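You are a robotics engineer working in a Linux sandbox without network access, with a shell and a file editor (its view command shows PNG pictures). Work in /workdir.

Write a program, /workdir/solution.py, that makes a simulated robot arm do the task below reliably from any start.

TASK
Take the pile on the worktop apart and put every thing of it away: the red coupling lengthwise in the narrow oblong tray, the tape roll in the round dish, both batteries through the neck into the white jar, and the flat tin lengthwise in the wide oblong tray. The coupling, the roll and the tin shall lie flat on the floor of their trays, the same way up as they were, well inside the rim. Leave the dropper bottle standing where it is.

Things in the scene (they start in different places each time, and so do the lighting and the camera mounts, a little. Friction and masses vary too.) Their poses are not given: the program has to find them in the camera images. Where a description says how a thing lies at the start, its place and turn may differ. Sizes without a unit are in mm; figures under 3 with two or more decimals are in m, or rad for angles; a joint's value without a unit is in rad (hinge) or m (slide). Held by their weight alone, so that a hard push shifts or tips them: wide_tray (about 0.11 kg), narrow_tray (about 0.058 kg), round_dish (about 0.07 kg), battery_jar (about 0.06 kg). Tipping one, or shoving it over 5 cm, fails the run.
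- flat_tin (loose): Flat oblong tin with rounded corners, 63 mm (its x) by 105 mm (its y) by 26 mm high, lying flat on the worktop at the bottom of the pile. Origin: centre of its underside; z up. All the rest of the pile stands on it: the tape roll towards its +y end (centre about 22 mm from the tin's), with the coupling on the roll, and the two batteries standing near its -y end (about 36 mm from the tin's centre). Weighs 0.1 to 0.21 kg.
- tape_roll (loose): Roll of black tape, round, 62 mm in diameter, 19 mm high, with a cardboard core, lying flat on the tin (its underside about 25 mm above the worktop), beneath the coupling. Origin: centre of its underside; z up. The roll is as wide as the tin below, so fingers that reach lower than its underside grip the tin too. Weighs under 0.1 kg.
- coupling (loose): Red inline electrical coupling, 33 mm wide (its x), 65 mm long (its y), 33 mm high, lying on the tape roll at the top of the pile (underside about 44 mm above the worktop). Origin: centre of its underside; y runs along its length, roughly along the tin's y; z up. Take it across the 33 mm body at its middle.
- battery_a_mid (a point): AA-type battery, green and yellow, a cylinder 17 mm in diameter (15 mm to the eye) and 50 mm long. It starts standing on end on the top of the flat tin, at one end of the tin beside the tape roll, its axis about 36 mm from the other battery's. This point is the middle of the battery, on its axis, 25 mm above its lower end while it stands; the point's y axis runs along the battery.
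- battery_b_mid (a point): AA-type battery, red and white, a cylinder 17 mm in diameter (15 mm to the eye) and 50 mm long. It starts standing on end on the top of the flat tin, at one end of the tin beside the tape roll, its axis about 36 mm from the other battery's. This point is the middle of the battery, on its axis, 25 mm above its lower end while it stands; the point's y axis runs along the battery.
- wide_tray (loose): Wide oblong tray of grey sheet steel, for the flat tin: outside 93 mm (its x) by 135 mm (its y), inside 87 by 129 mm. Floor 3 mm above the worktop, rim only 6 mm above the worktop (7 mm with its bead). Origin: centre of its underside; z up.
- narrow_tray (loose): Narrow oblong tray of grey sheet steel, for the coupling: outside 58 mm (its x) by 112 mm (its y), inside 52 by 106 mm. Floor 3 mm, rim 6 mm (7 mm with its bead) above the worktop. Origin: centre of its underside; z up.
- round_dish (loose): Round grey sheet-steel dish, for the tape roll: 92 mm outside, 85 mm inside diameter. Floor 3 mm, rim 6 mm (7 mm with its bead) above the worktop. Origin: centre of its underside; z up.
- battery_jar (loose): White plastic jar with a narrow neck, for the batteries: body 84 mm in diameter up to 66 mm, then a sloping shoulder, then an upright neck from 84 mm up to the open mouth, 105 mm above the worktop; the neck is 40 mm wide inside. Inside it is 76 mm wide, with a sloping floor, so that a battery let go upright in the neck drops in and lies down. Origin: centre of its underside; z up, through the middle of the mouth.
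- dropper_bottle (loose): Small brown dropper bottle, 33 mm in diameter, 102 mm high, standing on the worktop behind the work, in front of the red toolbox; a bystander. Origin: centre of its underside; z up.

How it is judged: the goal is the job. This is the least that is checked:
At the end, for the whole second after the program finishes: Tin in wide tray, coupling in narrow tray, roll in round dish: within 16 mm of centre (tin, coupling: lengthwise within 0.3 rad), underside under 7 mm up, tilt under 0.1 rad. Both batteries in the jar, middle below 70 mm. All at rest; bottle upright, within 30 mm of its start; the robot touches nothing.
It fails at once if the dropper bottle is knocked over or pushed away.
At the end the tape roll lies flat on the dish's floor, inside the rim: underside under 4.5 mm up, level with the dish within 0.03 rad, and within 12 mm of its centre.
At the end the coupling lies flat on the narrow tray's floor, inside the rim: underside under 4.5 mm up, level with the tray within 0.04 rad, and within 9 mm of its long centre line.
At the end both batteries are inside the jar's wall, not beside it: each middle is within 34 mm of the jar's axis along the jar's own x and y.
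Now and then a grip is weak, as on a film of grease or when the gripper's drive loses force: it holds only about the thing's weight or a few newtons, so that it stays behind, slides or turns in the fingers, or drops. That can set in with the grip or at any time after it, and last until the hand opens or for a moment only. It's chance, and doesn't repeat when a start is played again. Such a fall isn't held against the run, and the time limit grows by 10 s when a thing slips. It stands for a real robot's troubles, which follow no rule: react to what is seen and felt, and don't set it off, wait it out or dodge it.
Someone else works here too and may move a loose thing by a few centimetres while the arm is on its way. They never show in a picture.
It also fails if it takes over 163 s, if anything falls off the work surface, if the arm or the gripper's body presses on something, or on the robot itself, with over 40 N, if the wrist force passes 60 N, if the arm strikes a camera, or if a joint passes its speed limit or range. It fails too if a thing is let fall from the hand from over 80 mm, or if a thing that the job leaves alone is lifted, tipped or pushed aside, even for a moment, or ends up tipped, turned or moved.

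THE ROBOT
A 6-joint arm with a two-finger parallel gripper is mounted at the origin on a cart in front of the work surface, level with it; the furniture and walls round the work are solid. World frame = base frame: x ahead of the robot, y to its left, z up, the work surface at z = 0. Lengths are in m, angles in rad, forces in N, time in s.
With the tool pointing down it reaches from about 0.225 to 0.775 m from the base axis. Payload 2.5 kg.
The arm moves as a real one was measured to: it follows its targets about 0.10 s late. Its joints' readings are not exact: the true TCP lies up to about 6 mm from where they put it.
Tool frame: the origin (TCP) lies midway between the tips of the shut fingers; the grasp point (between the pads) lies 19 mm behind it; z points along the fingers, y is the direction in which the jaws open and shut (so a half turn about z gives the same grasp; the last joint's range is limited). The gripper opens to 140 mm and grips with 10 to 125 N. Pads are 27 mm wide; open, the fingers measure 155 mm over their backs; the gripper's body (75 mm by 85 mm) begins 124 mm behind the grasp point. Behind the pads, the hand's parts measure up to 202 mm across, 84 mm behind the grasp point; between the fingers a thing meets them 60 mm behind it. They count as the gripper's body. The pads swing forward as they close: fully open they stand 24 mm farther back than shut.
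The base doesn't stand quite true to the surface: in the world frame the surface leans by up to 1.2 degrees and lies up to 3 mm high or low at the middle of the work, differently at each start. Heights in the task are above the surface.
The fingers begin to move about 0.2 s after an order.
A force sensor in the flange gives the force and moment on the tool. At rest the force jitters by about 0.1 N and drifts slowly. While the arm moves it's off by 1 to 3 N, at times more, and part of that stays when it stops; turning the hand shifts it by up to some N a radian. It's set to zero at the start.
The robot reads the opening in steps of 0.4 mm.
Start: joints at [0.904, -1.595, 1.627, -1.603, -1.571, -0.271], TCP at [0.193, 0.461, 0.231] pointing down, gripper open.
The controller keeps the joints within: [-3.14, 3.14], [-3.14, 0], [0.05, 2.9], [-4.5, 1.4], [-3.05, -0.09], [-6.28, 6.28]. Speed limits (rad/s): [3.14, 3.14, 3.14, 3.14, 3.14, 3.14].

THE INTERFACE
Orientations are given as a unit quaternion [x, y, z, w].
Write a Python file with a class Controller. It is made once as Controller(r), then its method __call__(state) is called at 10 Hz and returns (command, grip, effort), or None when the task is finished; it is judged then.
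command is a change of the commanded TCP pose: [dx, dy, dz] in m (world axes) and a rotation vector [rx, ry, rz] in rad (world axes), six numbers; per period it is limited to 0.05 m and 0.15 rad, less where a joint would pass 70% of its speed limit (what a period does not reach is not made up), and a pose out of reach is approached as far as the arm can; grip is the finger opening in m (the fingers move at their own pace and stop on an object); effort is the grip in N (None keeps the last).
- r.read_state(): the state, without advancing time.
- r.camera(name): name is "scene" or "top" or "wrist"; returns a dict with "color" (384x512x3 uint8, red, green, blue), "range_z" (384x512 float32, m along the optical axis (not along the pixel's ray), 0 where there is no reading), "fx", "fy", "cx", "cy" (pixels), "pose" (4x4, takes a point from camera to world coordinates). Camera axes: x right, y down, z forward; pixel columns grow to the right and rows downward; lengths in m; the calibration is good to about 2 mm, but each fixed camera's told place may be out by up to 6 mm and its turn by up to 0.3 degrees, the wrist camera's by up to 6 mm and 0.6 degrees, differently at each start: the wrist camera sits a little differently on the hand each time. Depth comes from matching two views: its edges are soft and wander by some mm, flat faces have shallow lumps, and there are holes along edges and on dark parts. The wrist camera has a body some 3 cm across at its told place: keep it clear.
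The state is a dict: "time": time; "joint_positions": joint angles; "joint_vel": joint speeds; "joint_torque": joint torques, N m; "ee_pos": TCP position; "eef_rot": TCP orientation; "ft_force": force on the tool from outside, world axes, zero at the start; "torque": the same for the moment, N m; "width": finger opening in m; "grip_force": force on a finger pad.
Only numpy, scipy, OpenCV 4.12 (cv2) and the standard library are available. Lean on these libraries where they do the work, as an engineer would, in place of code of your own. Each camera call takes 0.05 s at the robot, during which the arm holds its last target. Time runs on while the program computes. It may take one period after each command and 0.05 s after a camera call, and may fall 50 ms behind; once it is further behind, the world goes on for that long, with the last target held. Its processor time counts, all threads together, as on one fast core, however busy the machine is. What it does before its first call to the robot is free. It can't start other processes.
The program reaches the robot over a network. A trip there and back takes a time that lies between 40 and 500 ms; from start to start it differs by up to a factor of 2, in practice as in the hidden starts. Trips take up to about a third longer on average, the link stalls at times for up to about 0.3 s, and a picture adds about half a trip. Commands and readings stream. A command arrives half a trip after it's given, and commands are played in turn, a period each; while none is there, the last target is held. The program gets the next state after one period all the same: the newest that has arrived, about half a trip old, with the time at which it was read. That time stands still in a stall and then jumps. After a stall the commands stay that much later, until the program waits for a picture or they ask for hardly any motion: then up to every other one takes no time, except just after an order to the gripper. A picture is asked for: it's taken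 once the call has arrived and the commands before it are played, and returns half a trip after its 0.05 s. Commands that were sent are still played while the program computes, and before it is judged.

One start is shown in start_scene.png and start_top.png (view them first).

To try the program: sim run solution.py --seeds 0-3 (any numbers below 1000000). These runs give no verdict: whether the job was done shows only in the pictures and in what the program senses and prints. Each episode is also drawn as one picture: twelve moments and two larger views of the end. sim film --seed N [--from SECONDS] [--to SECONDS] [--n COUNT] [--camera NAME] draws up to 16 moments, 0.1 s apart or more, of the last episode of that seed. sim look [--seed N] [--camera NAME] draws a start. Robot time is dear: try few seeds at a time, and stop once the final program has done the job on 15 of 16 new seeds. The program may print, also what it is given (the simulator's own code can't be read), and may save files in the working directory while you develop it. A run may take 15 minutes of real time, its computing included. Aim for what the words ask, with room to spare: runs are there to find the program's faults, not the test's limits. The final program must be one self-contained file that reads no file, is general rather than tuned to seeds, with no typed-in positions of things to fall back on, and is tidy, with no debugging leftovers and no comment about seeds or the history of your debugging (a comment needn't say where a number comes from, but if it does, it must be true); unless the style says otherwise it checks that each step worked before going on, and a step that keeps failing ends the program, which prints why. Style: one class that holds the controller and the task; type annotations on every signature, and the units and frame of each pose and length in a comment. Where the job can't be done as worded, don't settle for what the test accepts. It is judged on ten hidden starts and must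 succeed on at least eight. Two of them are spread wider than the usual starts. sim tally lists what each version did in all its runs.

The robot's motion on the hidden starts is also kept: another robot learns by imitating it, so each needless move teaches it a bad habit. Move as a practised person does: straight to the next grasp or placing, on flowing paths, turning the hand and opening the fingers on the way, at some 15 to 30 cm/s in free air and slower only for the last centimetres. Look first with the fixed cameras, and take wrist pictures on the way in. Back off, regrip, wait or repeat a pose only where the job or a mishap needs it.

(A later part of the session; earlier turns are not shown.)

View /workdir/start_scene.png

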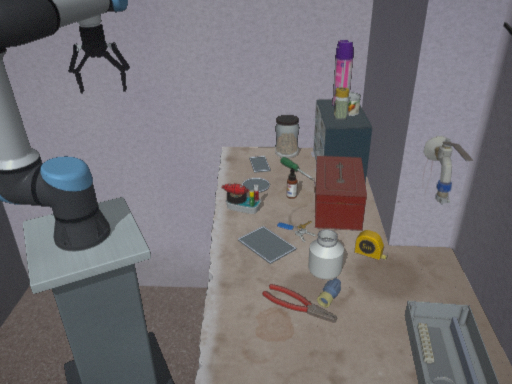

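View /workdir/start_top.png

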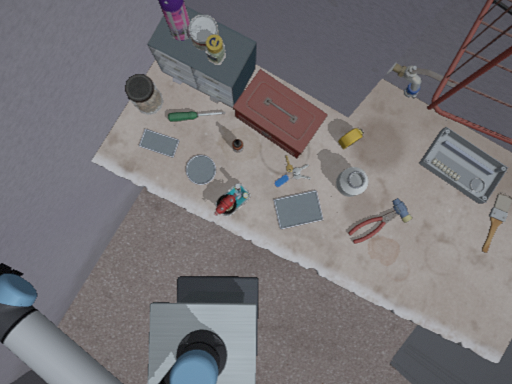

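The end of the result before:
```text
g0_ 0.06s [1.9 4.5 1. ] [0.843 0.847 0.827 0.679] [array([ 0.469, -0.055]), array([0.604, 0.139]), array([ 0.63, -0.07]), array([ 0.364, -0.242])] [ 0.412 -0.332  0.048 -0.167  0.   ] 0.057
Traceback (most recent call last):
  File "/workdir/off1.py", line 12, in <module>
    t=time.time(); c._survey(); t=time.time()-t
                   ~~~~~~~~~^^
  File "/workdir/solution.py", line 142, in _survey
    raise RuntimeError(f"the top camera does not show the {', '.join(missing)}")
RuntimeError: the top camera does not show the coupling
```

```bash
cd /workdir; cat > off2.py <<'E'
import glob,pickle,time,numpy as np,solution as S,cv2
np.set_printoptions(precision=3,suppress=True,linewidth=200)
ims=[]
for f in sorted(glob.glob('data/g*')):
    d=pickle.load(open(f,'rb'))
    c=S.Controller(None); c.state=d['st']; v=c._view(d['top'],False)
    m=(v.green<-.4)&(v.height>.05)&(v.height<.085)&(np.hypot(v.points[...,0],v.points[...,1])<.68)&(d['top']['range_z']>0)
    n,l,s,ce=cv2.connectedComponentsWithStats(cv2.morphologyEx(m.view('u1'),cv2.MORPH_OPEN,np.ones((3,3)))); k=1+s[1:,4].argmax(); u,w=ce[k].astype(int)
    print(f[5:8],np.percentile(v.green[l==k],[10,50,90]),np.percentile(v.blue[l==k],[10,50,90]),v.valid[l==k].mean(),s[k,4],v.pixel)
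    sl=np.s_[w-25:w+25,u-25:u+25]
    ims.append(cv2.resize(np.vstack([d['top']['color'][sl][...,::-1],np.dstack([v.valid[sl]*120,(v.green[sl]<-.65)*255,(v.green[sl]<-.45)*255]).astype('u1')]),None,fx=3,fy=3,interpolation=0))
cv2.imwrite('v.png',np.hstack(ims))
E
python3 off2.py
```

View /workdir/v.png

```text
g0_ [-0.977 -0.755 -0.599] [-0.896 -0.706 -0.572] 0.9707602339181286 171 0.0029944966456086765
g10 [-0.689 -0.597 -0.487] [-0.648 -0.567 -0.477] 0.9863013698630136 146 0.003048086123103797
g11 [-0.955 -0.755 -0.572] [-0.915 -0.72  -0.545] 0.96875 160 0.002983667542727719
g1_ [-0.959 -0.748 -0.587] [-0.897 -0.711 -0.571] 0.9354838709677419 155 0.002999272596243706
g2_ [-0.948 -0.73  -0.559] [-0.87  -0.696 -0.55 ] 1.0 101 0.0030442531515742503
g3_ [-0.977 -0.755 -0.605] [-0.933 -0.72  -0.578] 0.95625 160 0.0029912910765363013
g4_ [-0.993 -0.755 -0.543] [-0.954 -0.727 -0.515] 0.9746835443037974 158 0.0030662960974707355
g5_ [-0.955 -0.752 -0.576] [-0.907 -0.71  -0.553] 0.967948717948718 156 0.003058391935055032
g6_ [-0.61  -0.546 -0.441] [-0.58  -0.53  -0.426] 0.9866666666666667 150 0.0030446674276302394
g7_ [-1.004 -0.796 -0.628] [-0.95  -0.759 -0.594] 0.9838709677419355 186 0.002981054464189492
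g8_ [-0.991 -0.766 -0.6  ] [-0.933 -0.737 -0.578] 0.9393939393939394 165 0.003047472930091425
g9_ [-0.98  -0.771 -0.6  ] [-0.919 -0.729 -0.577] 0.9764705882352941 170 0.0030233804283060516
```

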